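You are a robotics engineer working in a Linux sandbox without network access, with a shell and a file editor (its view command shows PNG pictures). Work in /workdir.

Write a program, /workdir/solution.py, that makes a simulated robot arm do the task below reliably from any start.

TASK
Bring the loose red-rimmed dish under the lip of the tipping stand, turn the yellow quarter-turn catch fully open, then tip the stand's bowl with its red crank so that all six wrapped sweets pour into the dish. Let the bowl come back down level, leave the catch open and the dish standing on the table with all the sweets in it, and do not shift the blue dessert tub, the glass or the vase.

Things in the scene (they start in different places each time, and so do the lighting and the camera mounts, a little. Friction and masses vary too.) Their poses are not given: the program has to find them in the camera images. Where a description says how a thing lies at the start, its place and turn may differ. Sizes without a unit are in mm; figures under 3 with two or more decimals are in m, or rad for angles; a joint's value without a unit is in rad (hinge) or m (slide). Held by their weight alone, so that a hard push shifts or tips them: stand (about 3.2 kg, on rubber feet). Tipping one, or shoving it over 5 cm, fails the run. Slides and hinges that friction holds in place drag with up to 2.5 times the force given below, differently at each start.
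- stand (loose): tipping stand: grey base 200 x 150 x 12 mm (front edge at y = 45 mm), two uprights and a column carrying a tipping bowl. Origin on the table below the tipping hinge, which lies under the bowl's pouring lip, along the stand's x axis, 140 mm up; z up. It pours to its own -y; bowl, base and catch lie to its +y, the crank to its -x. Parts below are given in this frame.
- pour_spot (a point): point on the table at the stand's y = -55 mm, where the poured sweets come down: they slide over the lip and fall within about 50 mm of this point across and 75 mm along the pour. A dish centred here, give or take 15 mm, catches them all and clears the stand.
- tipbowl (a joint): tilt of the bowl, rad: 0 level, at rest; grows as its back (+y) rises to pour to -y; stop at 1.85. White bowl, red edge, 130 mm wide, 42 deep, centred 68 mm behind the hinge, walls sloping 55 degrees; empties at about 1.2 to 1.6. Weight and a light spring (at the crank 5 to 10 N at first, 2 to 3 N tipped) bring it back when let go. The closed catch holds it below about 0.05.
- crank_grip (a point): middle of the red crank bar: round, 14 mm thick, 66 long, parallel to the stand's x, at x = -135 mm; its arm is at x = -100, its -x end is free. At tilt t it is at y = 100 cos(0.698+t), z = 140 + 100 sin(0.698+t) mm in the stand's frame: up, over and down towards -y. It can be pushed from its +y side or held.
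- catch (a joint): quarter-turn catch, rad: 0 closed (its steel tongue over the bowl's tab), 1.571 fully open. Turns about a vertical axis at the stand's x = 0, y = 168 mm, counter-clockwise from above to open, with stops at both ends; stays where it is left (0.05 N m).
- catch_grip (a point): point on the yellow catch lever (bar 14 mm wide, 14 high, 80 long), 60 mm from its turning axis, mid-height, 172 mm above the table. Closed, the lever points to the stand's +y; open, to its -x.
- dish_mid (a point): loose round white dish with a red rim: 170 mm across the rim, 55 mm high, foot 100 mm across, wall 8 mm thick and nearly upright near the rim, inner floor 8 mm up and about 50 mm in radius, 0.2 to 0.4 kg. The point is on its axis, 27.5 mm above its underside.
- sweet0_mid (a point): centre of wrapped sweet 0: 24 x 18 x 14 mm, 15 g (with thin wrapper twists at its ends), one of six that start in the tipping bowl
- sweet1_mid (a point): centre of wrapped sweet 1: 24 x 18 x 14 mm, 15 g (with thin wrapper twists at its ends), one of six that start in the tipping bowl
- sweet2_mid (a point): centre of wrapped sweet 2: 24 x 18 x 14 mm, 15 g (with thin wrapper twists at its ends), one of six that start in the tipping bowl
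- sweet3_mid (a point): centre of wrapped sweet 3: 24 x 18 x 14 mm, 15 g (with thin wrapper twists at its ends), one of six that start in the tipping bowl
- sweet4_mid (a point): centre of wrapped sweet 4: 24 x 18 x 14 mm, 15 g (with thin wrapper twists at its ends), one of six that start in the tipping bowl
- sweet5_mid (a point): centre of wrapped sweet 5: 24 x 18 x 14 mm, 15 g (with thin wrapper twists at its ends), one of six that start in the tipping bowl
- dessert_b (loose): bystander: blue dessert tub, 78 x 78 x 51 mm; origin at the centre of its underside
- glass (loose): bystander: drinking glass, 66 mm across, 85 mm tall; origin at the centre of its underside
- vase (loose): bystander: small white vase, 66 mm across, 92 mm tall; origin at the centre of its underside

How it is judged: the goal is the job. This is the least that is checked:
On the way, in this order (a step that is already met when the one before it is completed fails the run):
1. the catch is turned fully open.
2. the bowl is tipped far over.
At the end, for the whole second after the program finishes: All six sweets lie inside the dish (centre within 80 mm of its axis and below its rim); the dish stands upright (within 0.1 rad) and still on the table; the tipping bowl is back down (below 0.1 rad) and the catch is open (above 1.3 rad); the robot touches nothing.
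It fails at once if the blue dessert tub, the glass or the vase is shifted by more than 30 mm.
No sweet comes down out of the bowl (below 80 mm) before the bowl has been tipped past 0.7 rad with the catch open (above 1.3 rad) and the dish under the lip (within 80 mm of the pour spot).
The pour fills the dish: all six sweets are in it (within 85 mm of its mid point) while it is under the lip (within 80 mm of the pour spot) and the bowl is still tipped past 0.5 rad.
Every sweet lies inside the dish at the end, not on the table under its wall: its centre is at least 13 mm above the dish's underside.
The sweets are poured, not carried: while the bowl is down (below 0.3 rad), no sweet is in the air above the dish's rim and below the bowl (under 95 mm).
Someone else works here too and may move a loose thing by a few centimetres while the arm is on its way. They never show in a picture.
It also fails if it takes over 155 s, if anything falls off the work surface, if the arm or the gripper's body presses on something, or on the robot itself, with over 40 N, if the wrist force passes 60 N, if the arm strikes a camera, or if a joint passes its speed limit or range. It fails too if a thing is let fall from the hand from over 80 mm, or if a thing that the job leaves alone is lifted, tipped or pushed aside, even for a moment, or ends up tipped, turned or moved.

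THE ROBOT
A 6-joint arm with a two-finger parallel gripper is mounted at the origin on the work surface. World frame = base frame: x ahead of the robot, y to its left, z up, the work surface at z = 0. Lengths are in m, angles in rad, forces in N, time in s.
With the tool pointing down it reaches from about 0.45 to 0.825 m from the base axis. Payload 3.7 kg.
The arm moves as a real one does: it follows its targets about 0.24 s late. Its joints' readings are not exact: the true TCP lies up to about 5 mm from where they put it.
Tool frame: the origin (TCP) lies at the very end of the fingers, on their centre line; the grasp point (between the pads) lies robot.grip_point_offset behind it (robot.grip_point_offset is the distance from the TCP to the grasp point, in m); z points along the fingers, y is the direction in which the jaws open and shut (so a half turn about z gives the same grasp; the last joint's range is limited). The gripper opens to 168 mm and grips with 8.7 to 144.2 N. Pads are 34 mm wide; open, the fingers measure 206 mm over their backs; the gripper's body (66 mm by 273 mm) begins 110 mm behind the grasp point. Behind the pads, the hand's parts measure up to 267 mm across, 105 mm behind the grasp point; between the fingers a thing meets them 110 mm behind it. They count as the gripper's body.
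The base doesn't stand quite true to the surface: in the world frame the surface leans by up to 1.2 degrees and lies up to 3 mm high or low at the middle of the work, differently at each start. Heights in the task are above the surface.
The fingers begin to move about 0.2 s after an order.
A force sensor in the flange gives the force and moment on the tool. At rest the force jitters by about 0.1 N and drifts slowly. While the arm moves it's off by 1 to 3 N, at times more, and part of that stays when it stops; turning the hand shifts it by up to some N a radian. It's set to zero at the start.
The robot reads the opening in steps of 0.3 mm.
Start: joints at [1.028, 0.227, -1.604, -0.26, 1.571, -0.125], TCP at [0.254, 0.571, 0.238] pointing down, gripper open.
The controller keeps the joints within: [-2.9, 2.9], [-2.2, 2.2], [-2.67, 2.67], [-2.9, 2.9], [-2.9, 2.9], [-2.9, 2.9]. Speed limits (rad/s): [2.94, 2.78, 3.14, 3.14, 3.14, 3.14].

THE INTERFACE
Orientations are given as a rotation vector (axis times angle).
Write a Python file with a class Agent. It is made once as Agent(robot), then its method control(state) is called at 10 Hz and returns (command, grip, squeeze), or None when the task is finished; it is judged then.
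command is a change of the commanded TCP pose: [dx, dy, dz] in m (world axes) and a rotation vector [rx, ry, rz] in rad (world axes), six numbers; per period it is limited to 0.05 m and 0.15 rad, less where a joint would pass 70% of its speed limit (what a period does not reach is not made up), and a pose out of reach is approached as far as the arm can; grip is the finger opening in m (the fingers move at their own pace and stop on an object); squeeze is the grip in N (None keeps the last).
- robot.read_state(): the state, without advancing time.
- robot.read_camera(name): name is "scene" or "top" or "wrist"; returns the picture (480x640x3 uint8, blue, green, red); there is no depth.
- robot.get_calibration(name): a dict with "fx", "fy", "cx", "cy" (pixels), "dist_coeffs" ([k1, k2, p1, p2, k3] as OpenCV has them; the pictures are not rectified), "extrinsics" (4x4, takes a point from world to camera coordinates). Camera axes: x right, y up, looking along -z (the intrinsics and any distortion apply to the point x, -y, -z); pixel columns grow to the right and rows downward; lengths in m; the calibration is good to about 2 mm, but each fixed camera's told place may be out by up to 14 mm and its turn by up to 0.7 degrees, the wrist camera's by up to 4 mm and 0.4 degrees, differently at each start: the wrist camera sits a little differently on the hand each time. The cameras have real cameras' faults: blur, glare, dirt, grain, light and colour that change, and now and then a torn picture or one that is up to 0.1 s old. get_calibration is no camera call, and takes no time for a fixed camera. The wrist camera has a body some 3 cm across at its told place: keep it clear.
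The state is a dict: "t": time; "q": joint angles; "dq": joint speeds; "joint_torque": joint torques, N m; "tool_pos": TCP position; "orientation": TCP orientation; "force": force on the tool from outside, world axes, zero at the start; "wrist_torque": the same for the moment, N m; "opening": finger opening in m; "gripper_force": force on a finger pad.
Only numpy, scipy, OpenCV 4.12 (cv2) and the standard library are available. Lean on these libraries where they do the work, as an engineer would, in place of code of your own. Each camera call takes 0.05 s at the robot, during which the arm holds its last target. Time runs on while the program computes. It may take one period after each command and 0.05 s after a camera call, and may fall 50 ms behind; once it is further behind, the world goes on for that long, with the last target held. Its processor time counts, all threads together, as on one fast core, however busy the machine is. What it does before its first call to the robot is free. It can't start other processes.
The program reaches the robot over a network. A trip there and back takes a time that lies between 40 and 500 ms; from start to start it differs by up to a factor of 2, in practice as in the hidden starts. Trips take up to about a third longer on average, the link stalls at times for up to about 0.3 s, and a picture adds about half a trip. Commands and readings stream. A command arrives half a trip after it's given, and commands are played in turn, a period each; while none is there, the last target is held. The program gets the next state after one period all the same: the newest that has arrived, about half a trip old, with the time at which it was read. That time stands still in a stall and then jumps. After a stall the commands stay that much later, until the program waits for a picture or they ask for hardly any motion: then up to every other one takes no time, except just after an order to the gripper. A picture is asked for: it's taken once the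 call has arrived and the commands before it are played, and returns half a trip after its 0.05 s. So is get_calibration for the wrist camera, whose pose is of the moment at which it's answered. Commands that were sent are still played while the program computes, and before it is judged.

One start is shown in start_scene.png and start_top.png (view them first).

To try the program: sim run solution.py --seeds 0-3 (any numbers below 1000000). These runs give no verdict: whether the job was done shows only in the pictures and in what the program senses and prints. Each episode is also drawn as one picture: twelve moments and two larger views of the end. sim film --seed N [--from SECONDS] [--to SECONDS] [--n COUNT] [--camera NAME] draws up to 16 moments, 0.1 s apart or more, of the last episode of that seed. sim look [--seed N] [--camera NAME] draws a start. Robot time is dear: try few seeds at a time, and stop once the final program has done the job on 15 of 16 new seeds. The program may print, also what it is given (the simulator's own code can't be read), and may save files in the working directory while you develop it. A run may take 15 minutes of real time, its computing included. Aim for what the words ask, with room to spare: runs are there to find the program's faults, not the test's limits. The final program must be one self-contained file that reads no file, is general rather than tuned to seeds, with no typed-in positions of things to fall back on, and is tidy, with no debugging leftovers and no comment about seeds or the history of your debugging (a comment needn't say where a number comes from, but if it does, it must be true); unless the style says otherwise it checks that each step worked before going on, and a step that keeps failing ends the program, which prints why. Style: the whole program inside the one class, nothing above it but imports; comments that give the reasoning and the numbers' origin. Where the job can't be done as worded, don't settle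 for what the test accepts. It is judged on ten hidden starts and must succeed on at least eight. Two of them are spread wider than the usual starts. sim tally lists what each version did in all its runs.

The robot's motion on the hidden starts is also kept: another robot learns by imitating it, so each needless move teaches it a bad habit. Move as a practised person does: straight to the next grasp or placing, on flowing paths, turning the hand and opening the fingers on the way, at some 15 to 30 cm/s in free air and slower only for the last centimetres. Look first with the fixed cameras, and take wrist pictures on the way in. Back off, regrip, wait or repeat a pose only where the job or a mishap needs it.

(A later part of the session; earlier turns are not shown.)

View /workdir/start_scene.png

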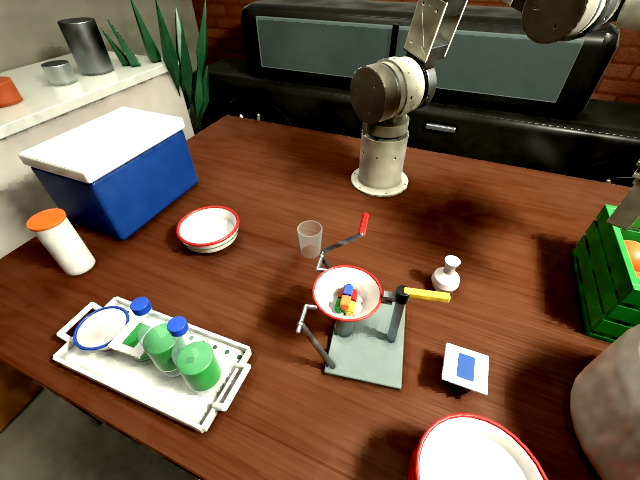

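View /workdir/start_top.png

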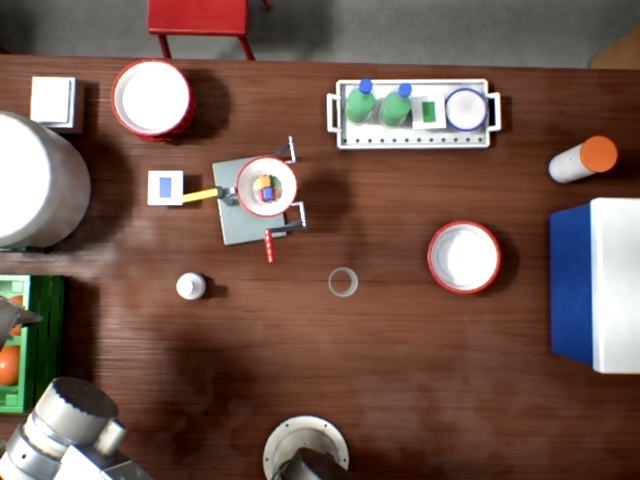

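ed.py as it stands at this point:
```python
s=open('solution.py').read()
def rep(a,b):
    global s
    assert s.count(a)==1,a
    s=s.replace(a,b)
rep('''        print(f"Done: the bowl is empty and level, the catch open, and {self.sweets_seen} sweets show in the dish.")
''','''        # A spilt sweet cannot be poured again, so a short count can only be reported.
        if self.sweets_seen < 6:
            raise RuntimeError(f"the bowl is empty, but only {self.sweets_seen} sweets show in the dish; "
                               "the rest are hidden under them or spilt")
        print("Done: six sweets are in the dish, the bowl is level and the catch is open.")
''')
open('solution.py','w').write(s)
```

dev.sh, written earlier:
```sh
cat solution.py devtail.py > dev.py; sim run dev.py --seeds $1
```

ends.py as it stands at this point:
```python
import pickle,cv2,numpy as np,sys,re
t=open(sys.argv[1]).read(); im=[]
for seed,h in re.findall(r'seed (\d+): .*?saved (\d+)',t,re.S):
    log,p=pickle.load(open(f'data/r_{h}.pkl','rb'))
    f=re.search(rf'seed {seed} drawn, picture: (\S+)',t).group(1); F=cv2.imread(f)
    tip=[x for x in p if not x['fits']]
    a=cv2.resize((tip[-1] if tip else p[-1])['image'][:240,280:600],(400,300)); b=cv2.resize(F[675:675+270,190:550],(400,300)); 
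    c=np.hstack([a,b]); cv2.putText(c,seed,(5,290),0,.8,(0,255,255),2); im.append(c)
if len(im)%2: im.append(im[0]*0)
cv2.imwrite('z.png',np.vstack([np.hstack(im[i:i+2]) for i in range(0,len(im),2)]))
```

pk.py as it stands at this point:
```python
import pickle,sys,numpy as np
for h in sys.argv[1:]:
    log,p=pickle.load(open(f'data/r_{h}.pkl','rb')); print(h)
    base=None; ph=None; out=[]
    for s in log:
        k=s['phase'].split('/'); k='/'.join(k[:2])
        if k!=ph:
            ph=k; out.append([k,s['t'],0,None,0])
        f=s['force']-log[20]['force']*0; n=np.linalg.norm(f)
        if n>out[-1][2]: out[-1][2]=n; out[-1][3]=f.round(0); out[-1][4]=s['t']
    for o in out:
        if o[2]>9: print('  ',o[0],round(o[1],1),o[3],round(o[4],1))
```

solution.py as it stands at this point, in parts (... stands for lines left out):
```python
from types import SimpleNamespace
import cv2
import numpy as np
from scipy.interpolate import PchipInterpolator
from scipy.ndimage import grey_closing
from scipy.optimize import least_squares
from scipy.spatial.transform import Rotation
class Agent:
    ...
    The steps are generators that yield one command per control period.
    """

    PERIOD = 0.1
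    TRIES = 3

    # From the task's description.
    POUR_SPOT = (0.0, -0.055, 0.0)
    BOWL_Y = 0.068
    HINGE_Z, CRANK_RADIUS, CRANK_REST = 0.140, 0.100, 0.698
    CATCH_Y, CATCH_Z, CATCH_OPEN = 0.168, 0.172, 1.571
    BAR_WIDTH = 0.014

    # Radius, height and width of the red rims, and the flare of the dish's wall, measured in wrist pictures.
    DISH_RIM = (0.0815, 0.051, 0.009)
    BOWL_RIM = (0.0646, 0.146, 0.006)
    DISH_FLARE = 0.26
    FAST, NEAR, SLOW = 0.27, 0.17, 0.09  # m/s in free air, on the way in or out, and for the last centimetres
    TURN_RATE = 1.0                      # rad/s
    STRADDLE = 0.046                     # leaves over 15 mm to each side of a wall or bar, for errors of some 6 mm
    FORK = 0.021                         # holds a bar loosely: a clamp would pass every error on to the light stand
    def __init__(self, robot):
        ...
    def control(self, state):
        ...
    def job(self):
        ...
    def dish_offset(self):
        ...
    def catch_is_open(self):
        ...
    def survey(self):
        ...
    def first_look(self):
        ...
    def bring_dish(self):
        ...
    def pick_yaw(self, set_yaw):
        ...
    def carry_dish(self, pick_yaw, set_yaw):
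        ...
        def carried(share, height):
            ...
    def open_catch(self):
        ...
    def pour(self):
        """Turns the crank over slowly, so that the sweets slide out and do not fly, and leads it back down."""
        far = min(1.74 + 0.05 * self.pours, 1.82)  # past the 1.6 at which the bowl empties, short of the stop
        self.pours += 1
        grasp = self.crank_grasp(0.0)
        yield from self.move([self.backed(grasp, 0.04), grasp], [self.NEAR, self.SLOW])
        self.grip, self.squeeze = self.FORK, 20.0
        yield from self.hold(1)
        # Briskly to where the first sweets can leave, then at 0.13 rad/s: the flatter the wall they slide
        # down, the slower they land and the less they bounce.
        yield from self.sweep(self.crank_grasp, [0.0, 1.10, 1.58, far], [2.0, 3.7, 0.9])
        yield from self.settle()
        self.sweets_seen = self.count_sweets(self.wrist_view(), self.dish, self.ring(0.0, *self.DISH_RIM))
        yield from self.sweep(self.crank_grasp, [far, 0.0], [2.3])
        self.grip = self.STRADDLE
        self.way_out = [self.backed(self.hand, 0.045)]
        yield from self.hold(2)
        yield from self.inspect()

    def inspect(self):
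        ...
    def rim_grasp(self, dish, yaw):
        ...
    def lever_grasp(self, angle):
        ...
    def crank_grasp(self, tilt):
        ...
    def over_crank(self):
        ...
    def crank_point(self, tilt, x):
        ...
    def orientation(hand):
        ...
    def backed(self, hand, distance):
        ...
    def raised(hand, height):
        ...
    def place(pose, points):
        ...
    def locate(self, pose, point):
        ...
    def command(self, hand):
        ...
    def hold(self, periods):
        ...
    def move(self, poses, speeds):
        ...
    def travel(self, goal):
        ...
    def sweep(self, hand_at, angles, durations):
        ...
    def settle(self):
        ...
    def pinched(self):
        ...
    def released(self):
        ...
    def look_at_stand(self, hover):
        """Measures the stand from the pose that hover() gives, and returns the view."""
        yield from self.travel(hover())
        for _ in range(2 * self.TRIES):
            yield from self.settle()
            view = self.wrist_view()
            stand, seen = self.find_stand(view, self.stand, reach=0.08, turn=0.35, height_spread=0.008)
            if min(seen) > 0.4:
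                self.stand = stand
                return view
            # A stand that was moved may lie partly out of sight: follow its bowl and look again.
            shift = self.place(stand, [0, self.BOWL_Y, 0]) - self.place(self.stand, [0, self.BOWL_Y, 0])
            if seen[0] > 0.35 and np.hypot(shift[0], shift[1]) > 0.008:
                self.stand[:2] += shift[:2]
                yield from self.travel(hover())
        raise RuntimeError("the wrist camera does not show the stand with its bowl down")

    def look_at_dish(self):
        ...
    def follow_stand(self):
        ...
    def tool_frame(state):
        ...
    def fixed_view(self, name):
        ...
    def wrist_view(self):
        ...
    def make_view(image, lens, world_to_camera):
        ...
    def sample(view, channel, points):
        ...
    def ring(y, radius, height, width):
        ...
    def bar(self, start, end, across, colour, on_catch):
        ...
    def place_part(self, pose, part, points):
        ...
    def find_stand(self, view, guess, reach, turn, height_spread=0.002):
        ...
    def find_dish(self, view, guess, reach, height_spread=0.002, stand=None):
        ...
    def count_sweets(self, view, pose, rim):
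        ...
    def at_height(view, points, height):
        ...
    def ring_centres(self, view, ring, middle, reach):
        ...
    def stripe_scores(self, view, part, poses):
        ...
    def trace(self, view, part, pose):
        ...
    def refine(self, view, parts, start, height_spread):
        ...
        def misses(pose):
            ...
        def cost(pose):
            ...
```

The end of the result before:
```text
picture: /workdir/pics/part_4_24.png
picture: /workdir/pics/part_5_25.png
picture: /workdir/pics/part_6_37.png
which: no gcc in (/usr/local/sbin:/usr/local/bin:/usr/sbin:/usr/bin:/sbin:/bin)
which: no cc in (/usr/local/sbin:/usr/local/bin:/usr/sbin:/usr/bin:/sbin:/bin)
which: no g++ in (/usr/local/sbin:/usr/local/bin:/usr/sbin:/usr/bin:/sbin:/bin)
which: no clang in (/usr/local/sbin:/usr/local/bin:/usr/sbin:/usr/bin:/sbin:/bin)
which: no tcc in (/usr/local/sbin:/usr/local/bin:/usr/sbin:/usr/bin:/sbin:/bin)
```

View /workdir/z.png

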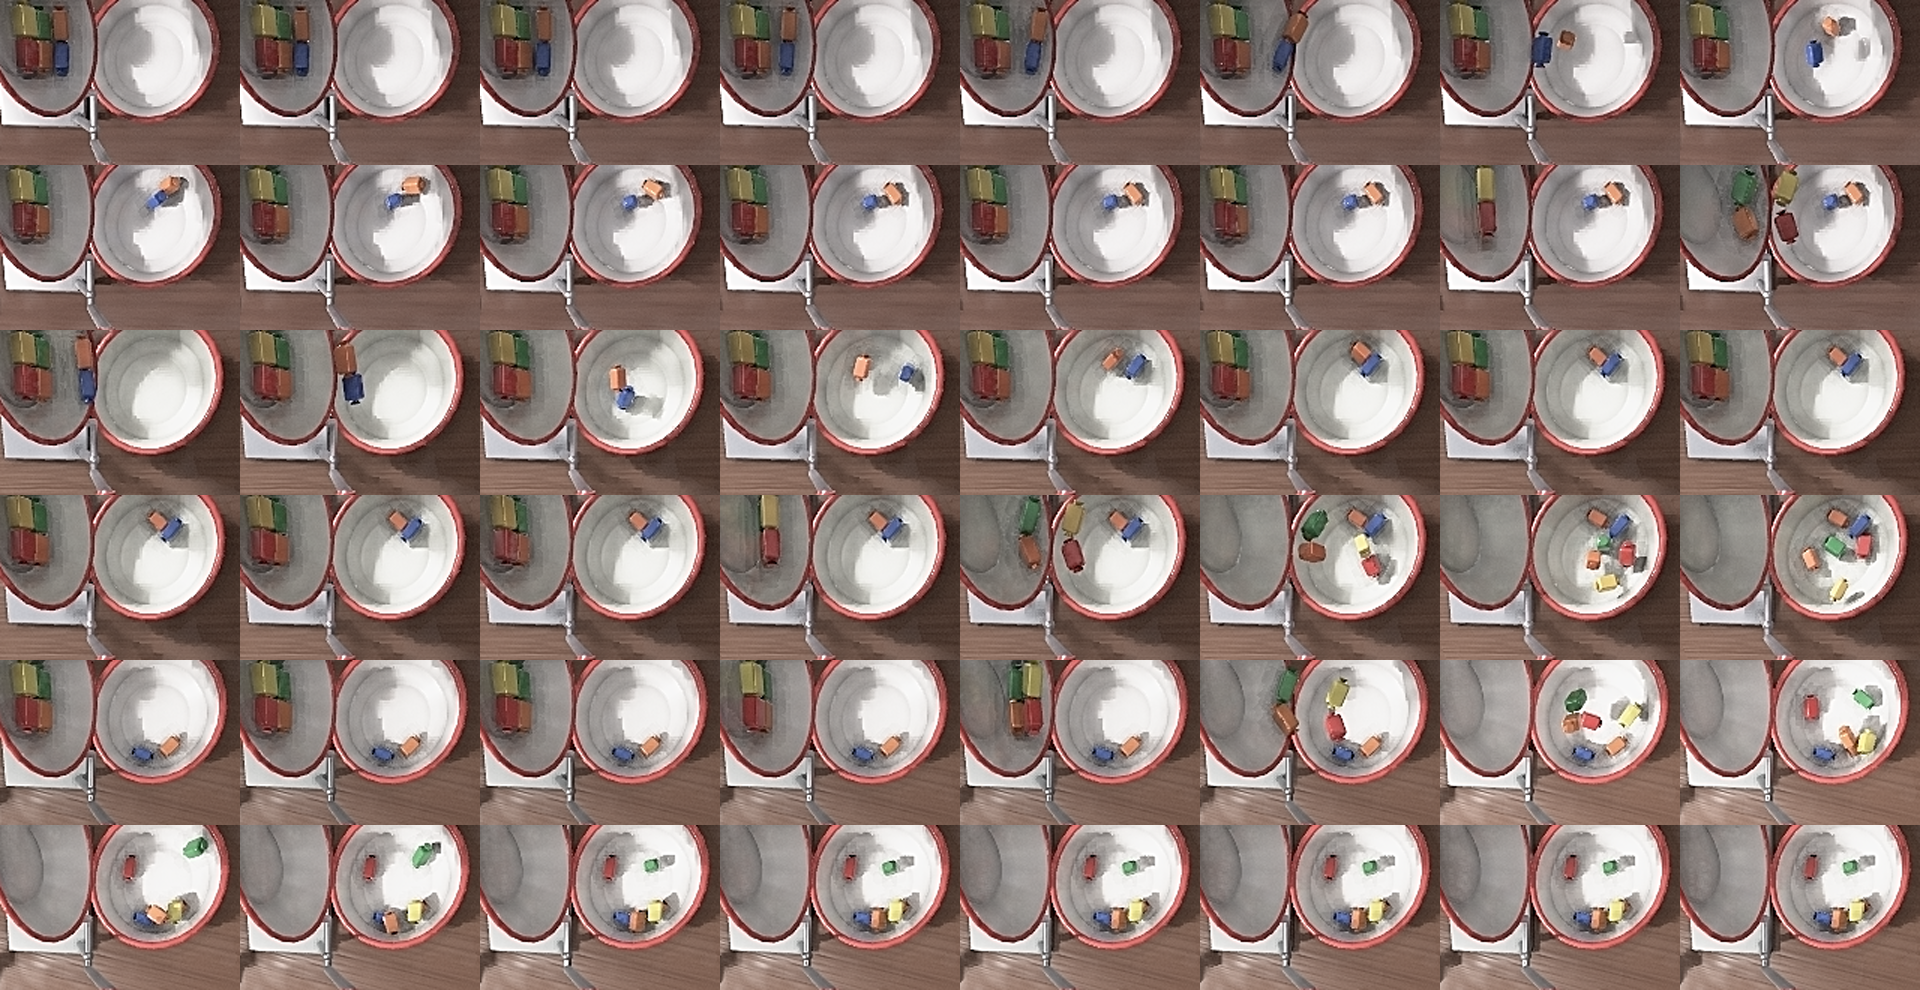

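```bash
cd /workdir; cat > poursim.py <<'E'
import os; os.environ['OMP_NUM_THREADS']='1'; os.environ['OPENBLAS_NUM_THREADS']='1'
import numpy as np, sys, pickle
from scipy.spatial.transform import Rotation as Rot
from scipy.interpolate import PchipInterpolator
H=np.array([.012,.009,.007]); m=.015; I=m/3*np.array([H[1]**2+H[2]**2,H[0]**2+H[2]**2,H[0]**2+H[1]**2])
G=np.array([(x,y,z) for x in(-1,-.33,.33,1) for y in(-1,0,1) for z in(-1,0,1) if max(abs(x),abs(y),abs(z))==1])
PT=G*H; M=len(PT); RR=.0012; GB=G[(np.abs(G)==1).sum(1)>=2]; PB=GB*(H-RR); MB=len(PB)
def cross(a,b): return np.stack([a[:,1]*b[:,2]-a[:,2]*b[:,1],a[:,2]*b[:,0]-a[:,0]*b[:,2],a[:,0]*b[:,1]-a[:,1]*b[:,0]],1)
def revo(P,prof):
    r=np.hypot(P[:,0],P[:,1])+1e-9; q=np.c_[r,P[:,2]]; best=np.full(len(P),9.); N=np.zeros((len(P),2)); D=best.copy()
    for k,(a,b) in enumerate(zip(prof[:-1],prof[1:])):
        e=b-a; u=(q-a)@e/(e@e); d=q-a-np.clip(u,0,1)[:,None]*e; dist=np.hypot(*d.T)
        n=np.array([-e[1],e[0]])/np.hypot(*e); sd=d@n; nn=np.tile(n,(len(P),1))
        if k==len(prof)-2:
            o=u>1; sd=np.where(o,dist,sd); nn[o]=d[o]/dist[o,None]
        w=dist<best; best[w]=dist[w]; D[w]=sd[w]; N[w]=nn[w]
    return D,np.c_[N[:,0]*P[:,0]/r,N[:,0]*P[:,1]/r,N[:,1]]
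BOWL=np.array([[0,-.036],[.0336,-.036],[.0635,.0067]]); DISH=np.array([[0,.008],[.05,.008],[.068,.02],[.077,.055]])
def run(times,angs,N=150,seed=0,tc=.005,zeta=1.,mu0=.4,dt=.002,offs=(-.055,),tail=.9):
    rg=np.random.default_rng(seed); f=PchipInterpolator([-1,*times,times[-1]+9],[angs[0],*angs,angs[-1]]); df=f.derivative()
    base=np.array([[x,y,-.029] for x in(-.0128,.0128) for y in(-.0095,.0095)]+[[x,0,-.0148] for x in(-.0128,.0128)])
    p=(base+[0,.068,.14]+rg.normal(0,.0003,(N,6,3))*[1,1,0]+rg.normal(0,.001,(N,1,3))*[1,1,0]).reshape(-1,3); B=6*N
    R=Rot.from_rotvec(rg.normal(0,.015,(B,3))*[0,0,1]).as_matrix(); v=np.zeros((B+1,3)); w=np.zeros((B+1,3))
    mu=np.repeat(mu0*rg.uniform(.8,1.25,N),6); dc=np.repeat(np.c_[rg.normal(0,.003,N),np.resize(offs,N),np.zeros(N)],6,0)
    pi,pj=np.where(~np.eye(6,dtype=bool)); PI=(pi+6*np.arange(N)[:,None]).ravel(); PJ=(pj+6*np.arange(N)[:,None]).ravel()
    warm=np.zeros((2*B*M+len(PI)*MB,3)); last=np.zeros(0,int); kk=1/(tc*zeta)**2; bb=2/tc
    landed=np.full(B,-1.); peak=np.zeros(B); out=np.zeros(B,bool); ex=np.zeros(B); ly=np.zeros(B); En=np.zeros(B)
    for t in np.arange(-.05,times[-1]+tail,dt):
        a=float(f(t)); om=float(df(t)); Rb=Rot.from_rotvec([a,0,0]).as_matrix(); C=[]
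        live=~out&((landed<0)|(t-landed<.9))
        if not live.any(): break
        for kind in (0,1):
            idx=np.where(live&((p[:,2]>.11) if kind==0 else (p[:,2]<.075)))[0]
            if not len(idx): continue
            X=(p[idx,None]+PT@R[idx].transpose(0,2,1)).reshape(-1,3); bi=np.repeat(idx,M); key=kind*B*M+bi*M+np.tile(np.arange(M),len(idx))
            if kind==0: d,n=revo((X-[0,0,.14])@Rb-[0,.068,0],BOWL); n=n@Rb.T; s=(d<0)&(d>-.004); ve=om*np.c_[0*d,-(X[:,2]-.14),X[:,1]]
            else: d,n=revo(X-dc[bi],DISH); s=(d<0)&(d>-.011); ve=0*X
            C.append((bi[s],np.full(s.sum(),B),X[s],n[s],-d[s],ve[s],key[s]))
            if kind==1:
                new=np.unique(bi[s]); new=new[landed[new]<0]; landed[new]=t; ly[new]=p[new,1]
                En[new]=(v[new]**2).sum(1)/19.6+(np.einsum('bji,bj->bi',R[new],w[new])**2@I)/m/19.6
        c=np.where((np.linalg.norm(p[PI]-p[PJ],axis=1)<.031)&(live[PI]|live[PJ])&~out[PI]&~out[PJ])[0]; i,j=PI[c],PJ[c]
        X=p[i,None]+PB@R[i].transpose(0,2,1); L=(X-p[j,None])@R[j]; q=np.abs(L)-(H-RR)
        ci,cp=np.where(q.max(2)<2*RR); q=q[ci,cp]; L=L[ci,cp]; o=np.maximum(q,0); d=np.linalg.norm(o,axis=1); n=o/(d[:,None]+1e-12); ins=d==0
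        n[ins]=np.eye(3)[q[ins].argmax(1)]; d=np.where(ins,q.max(1),d)-2*RR; n=np.einsum('bij,bj->bi',R[j[ci]],n*np.sign(L)); s=d<0
        C.append((i[ci][s],j[ci][s],(X[ci,cp]-RR*n)[s],n[s],-d[s],0*n[s],(2*B*M+c[ci]*MB+cp)[s]))
        ia,ib,X,n,pen,ve,key=[np.concatenate(x) for x in zip(*C)]
        pp=np.vstack([p,[0,0,0]]); ra=X-pp[ia]; rb=(X-pp[ib])*(ib<B)[:,None]; Ii=np.concatenate([(R/I)@R.transpose(0,2,1),np.zeros((1,3,3))]); im=np.r_[np.full(B,1/m),0]
        rel=lambda: v[ia]+cross(w[ia],ra)-v[ib]-cross(w[ib],rb)-ve
        u=rel(); un=(u*n).sum(1); tgt=u*(1-min(bb*dt,1))+n*(dt*kk*pen)[:,None]
        act=live.copy(); act[ia]=True; act[ib[ib<B]]=True; act&=~out; im[:B]*=live; Ii[:B]*=live[:,None,None]
        v[:B,2]-=9.81*dt*live
        cnt=np.bincount(np.r_[ia,ib],minlength=B+1).astype(float)
        Wd=lambda k,r: cnt[k]**.8*im[k]*(1+(r*r).sum(1)*m/I.mean()*.6); step=1/(Wd(ia,ra)+Wd(ib,rb)+1e-9); reg=.03*2/m
        def app(J):
            k=np.r_[ia,ib]; F=np.vstack([J,-J]); T=cross(np.vstack([ra,rb]),F)
            v[:]+=im[:,None]*np.stack([np.bincount(k,F[:,x],B+1) for x in range(3)],1)
            w[:]+=np.einsum('bij,bj->bi',Ii,np.stack([np.bincount(k,T[:,x],B+1) for x in range(3)],1))
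        J=warm[key].copy(); J[np.abs(un)>.05]=0; warm[last]=0; app(J)
        for it in range(12):
            Jn=J+step[:,None]*(tgt-rel()-reg*J); jn=(Jn*n).sum(1); jt=Jn-jn[:,None]*n; jn=np.maximum(jn,0)
            Jn=jn[:,None]*n+jt*np.minimum(1,mu[ia]*jn/(np.linalg.norm(jt,axis=1)+1e-15))[:,None]; app(Jn-J); J=Jn
        warm[key]=J; last=key; v[:B]*=live[:,None]; w[:B]*=live[:,None]
        p=p+v[:B]*dt; R=Rot.from_rotvec(w[:B]*dt).as_matrix()@R
        ex[(ex==0)&(p[:,2]<.125)&(p[:,1]<0)]=a
        hit=(landed>=0)|((p[:,2]<.04)); landed[(landed<0)&(p[:,2]<.035)&(v[:B,2]>-.8)]=t
        up=(landed>=0)&(v[:B,2]>0); peak[up]=np.maximum(peak[up],p[up,2])
        out|=(np.hypot(*(p-dc)[:,:2].T)>.088)&(p[:,2]<.09)
    s=lambda x:x.reshape(N,6)
    return dict(out=s(out),peak=s(peak),ex=s(ex),ly=s(ly),En=s(En),off=s(dc[:,1])[:,0],stay=s(p[:,2]>.1))
def rep(name,r):
    np.set_printoptions(precision=3,suppress=True,linewidth=170)
    print(name,'spill %.3f'%r['out'].any(1).mean(),'stay %.2f'%r['stay'].any(1).mean(),'P(peak>45,55)',(r['peak'].max(1)>.045).mean().round(2),(r['peak'].max(1)>.055).mean().round(2),'\n   by sweet',r['out'].sum(0),'exit',np.median(r['ex'],0),'y',np.median(r['ly'],0),'E',np.median(r['En'],0),
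      '\n   by off',[(o,r['out'].any(1)[r['off']==o].mean().round(3),(r['peak'].max(1)[r['off']==o]>.05).mean().round(2)) for o in np.unique(r['off'])].__repr__().replace('np.float64',''),flush=True)
def prof(rate,far=1.74):
    return [0,1.0,1.0+.5/rate,1.0+.5/rate+max(.25,.14/min(rate*1.0,.5)*.9)],[0,1.1,1.6,far]
if __name__=='__main__':
    from multiprocessing import Pool
    def job(a): rep(str(a),run(*prof(a[0]),N=40,zeta=a[1],tc=a[2]))
    with Pool(4) as P: P.map(job,[(.2,1,.005),(.55,1,.005),(.55,.5,.01),(.55,1,.01)],1)
E
time python3 poursim.py
```

```text
(0.55, 0.5, 0.01) spill 0.000 stay 0.00 P(peak>45,55) 0.02 0.0 
   by sweet [0 0 0 0 0 0] exit [1.396 1.452 1.396 1.448 1.341 1.342] y [-0.036  0.    -0.036  0.    -0.039 -0.04 ] E [0.065 0.    0.104 0.    0.139 0.139] 
   by off [((-0.055), (0.0), (0.0))]
(0.55, 1, 0.005) spill 0.000 stay 0.00 P(peak>45,55) 0.0 0.0 
   by sweet [0 0 0 0 0 0] exit [1.496 1.4   1.492 1.403 1.451 1.449] y [ 0.    -0.067  0.    -0.066 -0.047 -0.047] E [0.    0.176 0.    0.176 0.141 0.141] 
   by off [((-0.055), (0.0), (0.0))]
(0.55, 1, 0.01) spill 0.000 stay 0.00 P(peak>45,55) 0.0 0.0 
   by sweet [0 0 0 0 0 0] exit [1.489 1.404 1.489 1.403 1.444 1.444] y [ 0.    -0.071  0.    -0.07  -0.047 -0.048] E [0.    0.176 0.    0.176 0.142 0.142] 
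   by off [((-0.055), (0.0), (0.0))]
(0.2, 1, 0.005) spill 0.000 stay 0.00 P(peak>45,55) 0.0 0.0 
   by sweet [0 0 0 0 0 0] exit [1.369 1.31  1.37  1.311 1.341 1.341] y [ 0.    -0.065  0.    -0.065 -0.038 -0.04 ] E [0.    0.174 0.    0.172 0.139 0.139] 
   by off [((-0.055), (0.0), (0.0))]

real	0m20.710s
user	1m8.910s
sys	0m3.686s
```

```bash
cd /workdir; python3 - <<'E'
s=open('poursim.py').read()
s=s.replace("tail=.9):","tail=.9,mud=.8,zd=.4,tw=.003):")
s=s.replace("tgt=u*(1-min(bb*dt,1))+n*(dt*kk*pen)[:,None]","low=X[:,2]<.07; tgt=u*(1-np.where(low,2/.01,bb)*dt)[:,None]+n*(dt*np.where(low,1/(.01*zd)**2,kk)*pen)[:,None]; mc=np.where(low,mud,mu[ia])")
s=s.replace("mu[ia]*jn","mc*jn")
s=s.replace("PT=G*H; M","PT=np.vstack([G*H,[(x*.0155,y*.005,0) for x in(-1,1) for y in(-1,1)]]); M")
s=s[:s.index("if __name__")]
open('poursim.py','w').write(s)
E
cat > ps1.py <<'E'
from poursim import *
from multiprocessing import Pool
def job(a): rep(str(a),run(*prof(a[0]),N=80,zd=a[1],mud=a[2],tc=.008))
with Pool(4) as P: P.map(job,[(.4,z,mu) for z in(.5,.35,.25) for mu in(.4,.9)],1)
E
time python3 ps1.py
```

```text
(0.4, 0.35, 0.9) spill 0.000 stay 0.00 P(peak>45,55) 0.12 0.0 
   by sweet [0 0 0 0 0 0] exit [1.433 1.362 1.433 1.361 1.395 1.396] y [-0.038 -0.073 -0.041 -0.072 -0.045 -0.045] E [0.093 0.174 0.101 0.175 0.14  0.139] 
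   by off [((-0.055), (0.0), (0.02))]
(0.4, 0.5, 0.9) spill 0.000 stay 0.00 P(peak>45,55) 0.0 0.0 
   by sweet [0 0 0 0 0 0] exit [1.433 1.362 1.433 1.361 1.395 1.396] y [ 0.    -0.073 -0.032 -0.072 -0.045 -0.045] E [0.    0.174 0.051 0.175 0.14  0.139] 
   by off [((-0.055), (0.0), (0.0))]
(0.4, 0.5, 0.4) spill 0.000 stay 0.00 P(peak>45,55) 0.0 0.0 
   by sweet [0 0 0 0 0 0] exit [1.433 1.362 1.433 1.361 1.395 1.396] y [-0.034 -0.073 -0.036 -0.072 -0.045 -0.045] E [0.064 0.174 0.072 0.175 0.141 0.14 ] 
   by off [((-0.055), (0.0), (0.0))]
(0.4, 0.35, 0.4) spill 0.000 stay 0.00 P(peak>45,55) 0.06 0.0 
   by sweet [0 0 0 0 0 0] exit [1.433 1.362 1.433 1.361 1.395 1.396] y [-0.037 -0.073 -0.041 -0.072 -0.045 -0.045] E [0.102 0.174 0.109 0.175 0.141 0.139] 
   by off [((-0.055), (0.0), (0.0))]
(0.4, 0.25, 0.9) spill 0.000 stay 0.00 P(peak>45,55) 0.81 0.31 
   by sweet [0 0 0 0 0 0] exit [1.433 1.362 1.433 1.361 1.395 1.396] y [-0.04  -0.073 -0.041 -0.071 -0.045 -0.045] E [0.121 0.174 0.127 0.175 0.14  0.139] 
   by off [((-0.055), (0.0), (0.48))]
(0.4, 0.25, 0.4) spill 0.013 stay 0.00 P(peak>45,55) 0.75 0.12 
   by sweet [0 0 0 1 0 0] exit [1.433 1.362 1.433 1.361 1.395 1.396] y [-0.04  -0.073 -0.041 -0.072 -0.045 -0.045] E [0.111 0.174 0.118 0.175 0.141 0.14 ] 
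   by off [((-0.055), (0.012), (0.32))]

real	1m7.364s
user	3m4.564s
sys	0m10.746s
```

```bash
cd /workdir; cat > ps1.py <<'E'
from poursim import *
from multiprocessing import Pool
def job(a): rep(str(a),run(*prof(a[0]),N=400,zd=a[1],mud=a[2],tc=.008,offs=(-.043,-.055,-.067,-.078)))
with Pool(4) as P: P.map(job,[(r,z,mu) for z,mu in((.2,.45),(.19,.9)) for r in(.17,.5,1.,1.8)],1)
E
time python3 ps1.py
```

```text
(1.8, 0.2, 0.45) spill 0.203 stay 0.00 P(peak>45,55) 0.85 0.66 
   by sweet [ 5 46  8 25  5  6] exit [1.689 1.659 1.69  1.659 1.65  1.65 ] y [ 0.    -0.091  0.    -0.091 -0.055 -0.054] E [0.    0.183 0.    0.183 0.144 0.144] 
   by off [((-0.078), (0.18), (0.84)), ((-0.067), (0.3), (0.83)), ((-0.055), (0.24), (0.79)), ((-0.043), (0.09), (0.57))]
(1.0, 0.2, 0.45) spill 0.223 stay 0.00 P(peak>45,55) 0.91 0.71 
   by sweet [ 8 31  4 34  9 12] exit [1.608 1.543 1.607 1.543 1.572 1.572] y [-0.051 -0.085 -0.052 -0.085 -0.056 -0.056] E [0.065 0.177 0.073 0.177 0.141 0.141] 
   by off [((-0.078), (0.19), (0.85)), ((-0.067), (0.27), (0.86)), ((-0.055), (0.19), (0.81)), ((-0.043), (0.24), (0.78))]
(0.5, 0.2, 0.45) spill 0.152 stay 0.00 P(peak>45,55) 0.95 0.72 
   by sweet [ 4 20  7 17 11  9] exit [1.467 1.388 1.466 1.388 1.422 1.422] y [-0.044 -0.073 -0.042 -0.072 -0.047 -0.047] E [0.11  0.174 0.108 0.174 0.14  0.14 ] 
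   by off [((-0.078), (0.12), (0.89)), ((-0.067), (0.14), (0.87)), ((-0.055), (0.18), (0.89)), ((-0.043), (0.17), (0.81))]
(0.17, 0.2, 0.45) spill 0.198 stay 0.00 P(peak>45,55) 0.98 0.77 
   by sweet [13 17 10 23 14 12] exit [1.358 1.309 1.357 1.31  1.324 1.323] y [-0.029 -0.068 -0.029 -0.069 -0.04  -0.04 ] E [0.121 0.167 0.119 0.166 0.139 0.139] 
   by off [((-0.078), (0.13), (0.89)), ((-0.067), (0.19), (0.93)), ((-0.055), (0.18), (0.93)), ((-0.043), (0.29), (0.93))]
(0.5, 0.19, 0.9) spill 0.290 stay 0.00 P(peak>45,55) 0.96 0.84 
   by sweet [ 6 44 13 35 17 18] exit [1.467 1.388 1.466 1.388 1.422 1.422] y [-0.043 -0.073 -0.043 -0.072 -0.046 -0.047] E [0.107 0.174 0.11  0.174 0.14  0.14 ] 
   by off [((-0.078), (0.22), (0.92)), ((-0.067), (0.32), (0.94)), ((-0.055), (0.34), (0.92)), ((-0.043), (0.28), (0.9))]
(1.0, 0.19, 0.9) spill 0.307 stay 0.00 P(peak>45,55) 0.94 0.81 
   by sweet [ 9 46 11 53 18 12] exit [1.608 1.543 1.607 1.543 1.572 1.572] y [-0.051 -0.086 -0.053 -0.085 -0.056 -0.057] E [0.068 0.177 0.079 0.177 0.141 0.141] 
   by off [((-0.078), (0.32), (0.91)), ((-0.067), (0.34), (0.91)), ((-0.055), (0.26), (0.9)), ((-0.043), (0.31), (0.85))]
(0.17, 0.19, 0.9) spill 0.347 stay 0.00 P(peak>45,55) 0.99 0.9 
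   by sweet [14 46 10 46 20 25] exit [1.358 1.309 1.357 1.31  1.324 1.323] y [-0.029 -0.068 -0.029 -0.069 -0.04  -0.04 ] E [0.118 0.167 0.119 0.166 0.139 0.139] 
   by off [((-0.078), (0.29), (0.95)), ((-0.067), (0.35), (0.96)), ((-0.055), (0.37), (0.98)), ((-0.043), (0.38), (0.95))]
(1.8, 0.19, 0.9) spill 0.305 stay 0.00 P(peak>45,55) 0.89 0.74 
   by sweet [ 6 61 10 53  9 14] exit [1.689 1.659 1.69  1.659 1.65  1.65 ] y [ 0.    -0.091  0.    -0.091 -0.054 -0.054] E [0.    0.183 0.    0.183 0.144 0.144] 
   by off [((-0.078), (0.33), (0.91)), ((-0.067), (0.4), (0.85)), ((-0.055), (0.33), (0.8)), ((-0.043), (0.16), (0.73))]

real	4m34.081s
user	17m6.955s
sys	0m45.484s
```

```bash
cd /workdir; cat > ps1.py <<'E'
from poursim import *
from multiprocessing import Pool
from scipy.signal import lfilter
def pr(rate,far,slow_to=0):
    t=np.arange(0,6,.01); a=np.minimum(np.interp(t,[0,.1,.1+slow_to/1.0+1e-6,10],[0,0,slow_to,slow_to+rate*(9.9-slow_to)]),far)
    k=np.hanning(24); a=np.convolve(a,k/k.sum())[:len(t)]; a=lfilter([.13],[1,-.87],a); n=np.argmax(a>far-.005)
    return list(t[:n:3]),list(a[:n:3])
def job(a): rep(str(a),run(*pr(*a),N=450,zd=.2,mud=.7,tc=.008,offs=(-.038,-.045,-.055),tail=1.0))
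with Pool(4) as P: P.map(job,[(.6,1.75),(1.2,1.75),(1.8,1.75),(2.5,1.75),(1.8,1.6),(2.5,1.6),(1.8,1.82),(2.5,1.82),(1.8,1.75,1.0),(2.5,1.75,1.0),(3.2,1.75),(2.5,1.5)],1)
E
time python3 ps1.py
```

```text
(2.5, 1.75) spill 0.249 stay 0.00 P(peak>45,55) 0.96 0.78 
   by sweet [ 8 39 14 49 12 13] exit [1.725 1.712 1.725 1.712 1.529 1.524] y [-0.064 -0.082 -0.064 -0.082 -0.037 -0.036] E [0.119 0.189 0.115 0.188 0.137 0.138] 
   by off [((-0.055), (0.313), (0.91)), ((-0.045), (0.267), (0.9)), ((-0.038), (0.167), (0.85))]
(1.8, 1.75) spill 0.167 stay 0.00 P(peak>45,55) 0.83 0.57 
   by sweet [ 7 18  7 25 13  9] exit [1.716 1.684 1.716 1.684 1.662 1.66 ] y [ 0.    -0.082  0.    -0.082 -0.045 -0.044] E [0.    0.18  0.    0.181 0.139 0.138] 
   by off [((-0.055), (0.173), (0.73)), ((-0.045), (0.153), (0.69)), ((-0.038), (0.173), (0.67))]
(1.2, 1.75) spill 0.184 stay 0.00 P(peak>45,55) 0.84 0.63 
   by sweet [ 1 40  2 32  6 10] exit [1.671 1.591 1.671 1.591 1.63  1.63 ] y [-0.003 -0.081  0.    -0.08  -0.058 -0.058] E [0.007 0.175 0.    0.176 0.141 0.141] 
   by off [((-0.055), (0.18), (0.77)), ((-0.045), (0.18), (0.74)), ((-0.038), (0.193), (0.64))]
(1.8, 1.6) spill 0.184 stay 0.00 P(peak>45,55) 0.87 0.63 
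   by sweet [12 22  7 29 13 12] exit [1.591 1.58  1.591 1.58  1.572 1.572] y [-0.049 -0.08  -0.054 -0.08  -0.044 -0.044] E [0.061 0.175 0.055 0.175 0.139 0.139] 
   by off [((-0.055), (0.18), (0.79)), ((-0.045), (0.187), (0.74)), ((-0.038), (0.187), (0.74))]
(2.5, 1.6) spill 0.267 stay 0.00 P(peak>45,55) 0.96 0.79 
   by sweet [12 47 11 42 15 14] exit [1.592 1.583 1.592 1.583 1.49  1.487] y [-0.064 -0.077 -0.063 -0.077 -0.036 -0.036] E [0.114 0.184 0.118 0.187 0.137 0.138] 
   by off [((-0.055), (0.32), (0.95)), ((-0.045), (0.253), (0.89)), ((-0.038), (0.227), (0.86))]
(0.6, 1.75) spill 0.180 stay 0.00 P(peak>45,55) 0.92 0.67 
   by sweet [ 9 28  9 28 11  6] exit [1.515 1.436 1.514 1.436 1.465 1.465] y [-0.049 -0.081 -0.048 -0.081 -0.051 -0.051] E [0.098 0.17  0.095 0.17  0.141 0.14 ] 
   by off [((-0.055), (0.26), (0.82)), ((-0.045), (0.14), (0.82)), ((-0.038), (0.14), (0.71))]
(1.8, 1.82) spill 0.178 stay 0.00 P(peak>45,55) 0.81 0.57 
   by sweet [ 6 27 10 30  9  7] exit [1.76  1.711 1.76  1.711 1.681 1.678] y [ 0.    -0.082  0.    -0.082 -0.045 -0.044] E [0.    0.181 0.    0.182 0.138 0.138] 
   by off [((-0.055), (0.26), (0.73)), ((-0.045), (0.14), (0.61)), ((-0.038), (0.133), (0.67))]
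(2.5, 1.82) spill 0.289 stay 0.00 P(peak>45,55) 0.97 0.79 
   by sweet [14 51 14 45 18 14] exit [1.781 1.764 1.781 1.764 1.534 1.529] y [-0.063 -0.084 -0.061 -0.084 -0.037 -0.036] E [0.122 0.189 0.112 0.189 0.137 0.138] 
   by off [((-0.055), (0.327), (0.93)), ((-0.045), (0.34), (0.91)), ((-0.038), (0.2), (0.84))]
(3.2, 1.75) spill 0.207 stay 0.00 P(peak>45,55) 0.96 0.74 
   by sweet [11 27  5 19 25 18] exit [1.726 1.72  1.726 1.72  1.567 1.567] y [-0.063 -0.083 -0.059 -0.082 -0.056 -0.055] E [0.12  0.141 0.106 0.142 0.141 0.142] 
   by off [((-0.055), (0.34), (0.91)), ((-0.045), (0.14), (0.89)), ((-0.038), (0.14), (0.81))]
(2.5, 1.75, 1.0) spill 0.164 stay 0.00 P(peak>45,55) 0.73 0.51 
   by sweet [ 4 22  2 37  7  4] exit [1.727 1.714 1.727 1.714 1.711 1.711] y [ 0.    -0.089  0.    -0.089 -0.059 -0.06 ] E [0.    0.185 0.    0.186 0.147 0.147] 
   by off [((-0.055), (0.22), (0.75)), ((-0.045), (0.187), (0.61)), ((-0.038), (0.087), (0.43))]
(1.8, 1.75, 1.0) spill 0.140 stay 0.00 P(peak>45,55) 0.77 0.53 
   by sweet [ 2 26  5 24  8  3] exit [1.717 1.685 1.718 1.687 1.697 1.698] y [ 0.    -0.086  0.    -0.086 -0.059 -0.059] E [0.    0.181 0.    0.18  0.145 0.145] 
   by off [((-0.055), (0.173), (0.74)), ((-0.045), (0.167), (0.61)), ((-0.038), (0.08), (0.55))]
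(2.5, 1.5) spill 0.229 stay 0.00 P(peak>45,55) 0.98 0.8 
   by sweet [ 7 36 11 40 15 16] exit [1.493 1.49  1.493 1.49  1.436 1.434] y [-0.058 -0.071 -0.058 -0.071 -0.036 -0.036] E [0.113 0.185 0.116 0.18  0.137 0.137] 
   by off [((-0.055), (0.233), (0.94)), ((-0.045), (0.253), (0.9)), ((-0.038), (0.2), (0.88))]

real	8m38.285s
user	29m45.196s
sys	1m5.535s
```

```bash
cd /workdir; cat > ed.py <<'E'
s=open('solution.py').read()
def rep(a,b):
    global s
    assert s.count(a)==1,a
    s=s.replace(a,b)
a=s.index("        # Briskly to where"); b=s.index("        yield from self.settle()\n        self.sweets_seen")
s=s[:a]+'''        yield from self.sweep(self.crank_grasp, [0.0, 0.9, 1.15, 1.62, far], [1.5, 0.2, 0.27, 0.15])
        yield from self.hold(4)
'''+s[b:]
rep("far = min(1.74 + 0.05 * self.pours, 1.82)","far = min(1.77 + 0.05 * self.pours, 1.82)")
rep("POUR_SPOT = (0.0, -0.055, 0.0)","POUR_SPOT = (0.0, -0.044, 0.0)")
open('solution.py','w').write(s)
E
python3 ed.py; sh dev.sh 37,50,100,101 2>&1 > o.txt; grep -vE "pic[0-7] " o.txt;  python3 pk.py $(grep saved o.txt | awk '{print $2}'); cat > pf.py <<'E'
import pickle,cv2,numpy as np,sys,re,subprocess
t=open(sys.argv[1]).read(); R=[]
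for seed,h in re.findall(r'seed (\d+): .*?saved (\d+)',t,re.S):
    log,p=pickle.load(open(f'data/r_{h}.pkl','rb')); S=[f[1] for x in p for f in x['fits'] if f[0]=='stand'][-1]
    L=[s for s in log if s['phase'].startswith('pour')]
    def tilt(s):
        from scipy.spatial.transform import Rotation as Ro
        b=s['tool_pos']-Ro.from_rotvec(s['orientation']).apply([0,0,.02])-S[:3]; y=-b[0]*np.sin(S[3])+b[1]*np.cos(S[3]); return np.arctan2(b[2]-.14,y)-.698
    s0=[s for s in L if 'move' not in s['phase'] and tilt(s)>float(sys.argv[2]) and s['opening']<.03][0]['t']
    print(seed,[round(tilt(s),2) for s in L if s0-.35<s['t']<s0+.9])
    f=subprocess.run(f'sim film --seed {seed} --from {s0:.1f} --to {round(s0,1)+1.1:.1f} --n 12 --camera wrist',shell=True,capture_output=True,text=True).stdout.split()[-1]
    F=cv2.imread(f); w=F.shape[1]//4 if F.shape[0]==675 else 400; hh=w*3//4; c=F.shape[1]//w
    T=[cv2.resize(F[hh*(i//c):hh*(i//c)+int(w*.37),w*(i%c)+int(w*.35):w*(i%c)+int(w*.85)],(300,222),interpolation=cv2.INTER_CUBIC) for i in range(12)]
    R+=[np.hstack(T[:6]),np.hstack(T[6:])]
cv2.imwrite('z.png',np.vstack(R))
E
python3 pf.py o.txt 1.45
```

View /workdir/z.png

```text
seed 37: ran (38.04 s, 0.31 s of it while the program computed)
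  peaks (forces smoothed over 0.04 s; joint_speed as a share of its limit): {'wrist_N': 14.33, 'joint_speed': 0.4}
  printed:
    36.5 pic8 stand [ 0.6185  0.047  -0.0007  0.1506  1.5647] [0.83 1.   1.  ] dq 0.003 cpu 0.04
    36.5 pic8 dish [0.6297 0.0041 0.0092] 0.65 [ 0.0047 -0.0441  0.0098]
    Done: six sweets are in the dish, the bowl is level and the catch is open.
    saved 1886368169
seed 50: ran (38.68 s, 0.13 s of it while the program computed)
  peaks (forces smoothed over 0.04 s; joint_speed as a share of its limit): {'wrist_N': 14.07, 'joint_speed': 0.41}
  printed:
    37.1 pic8 stand [0.6015 0.0633 0.0028 0.2383 1.5523] [0.81 1.   1.  ] dq 0.001 cpu 0.05
    37.1 pic8 dish [0.613  0.0174 0.0019] 0.67 [ 0.0003 -0.0473 -0.0009]
    Done: six sweets are in the dish, the bowl is level and the catch is open.
    saved 359022837
seed 100: ran (34.74 s, 0.05 s of it while the program computed)
  peaks (forces smoothed over 0.04 s; joint_speed as a share of its limit): {'wrist_N': 11.48, 'joint_speed': 0.47}
  printed:
    33.3 pic8 stand [ 0.5624 -0.0538  0.003  -0.1772  1.5594] [0.83 1.   1.  ] dq 0.006 cpu 0.03
    33.3 pic8 dish [ 0.5497 -0.098   0.0055] 0.71 [-0.0048 -0.0457  0.0025]
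    Done: six sweets are in the dish, the bowl is level and the catch is open.
    saved 966287155
seed 101: ran (38.8 s, 0.09 s of it while the program computed)
  peaks (forces smoothed over 0.04 s; joint_speed as a share of its limit): {'wrist_N': 22.05, 'joint_speed': 0.39}
  printed:
    37.2 pic8 stand [ 0.6502 -0.0208  0.0049  0.0732  1.5602] [0.83 1.   1.  ] dq 0.003 cpu 0.04
    37.2 pic8 dish [ 0.6537 -0.0651  0.0088] 0.67 [ 0.0003 -0.0444  0.0039]
    Done: six sweets are in the dish, the bowl is level and the catch is open.
    saved 398908308
seed 37 drawn, picture: /workdir/pics/film_19_37.png
seed 50 drawn, picture: /workdir/pics/film_19_50.png
seed 100 drawn, picture: /workdir/pics/film_19_100.png
seed 101 drawn, picture: /workdir/pics/film_19_101.png
4 run
1886368169
   bring_dish/look_at_dish 14.2 [-1.  2. 12.] 14.5
   open_catch/hold 23.6 [ 3. 11. -0.] 23.7
   open_catch/inspect 23.8 [-1. 16.  5.] 24.2
   pour/sweep 28.1 [4. 9. 0.] 29.6
359022837
   open_catch/hold 23.7 [ 2.  9. -4.] 23.8
   open_catch/inspect 23.9 [-5. 14.  5.] 24.4
   pour/sweep 28.2 [3. 9. 1.] 29.7
966287155
   bring_dish/look_at_dish 12.2 [-6. -0. 12.] 12.4
   open_catch/hold 21.1 [ 2.  9. -2.] 21.2
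   open_catch/inspect 21.3 [-1. 13.  2.] 21.6
   pour/sweep 25.4 [ 2. 10.  4.] 26.8
398908308
   bring_dish/look_at_dish 14.0 [-3. -2. 21.] 14.3
   open_catch/inspect 24.0 [-3. 13.  4.] 24.4
37 [np.float64(0.99), np.float64(1.12), np.float64(1.27), np.float64(1.45), np.float64(1.61), np.float64(1.71), np.float64(1.75)]
50 [np.float64(0.97), np.float64(1.11), np.float64(1.27), np.float64(1.45), np.float64(1.6), np.float64(1.71), np.float64(1.75)]
100 [np.float64(1.08), np.float64(1.24), np.float64(1.41), np.float64(1.56), np.float64(1.7), np.float64(1.75), np.float64(1.76)]
101 [np.float64(1.07), np.float64(1.23), np.float64(1.39), np.float64(1.56), np.float64(1.68), np.float64(1.74), np.float64(1.74)]
```

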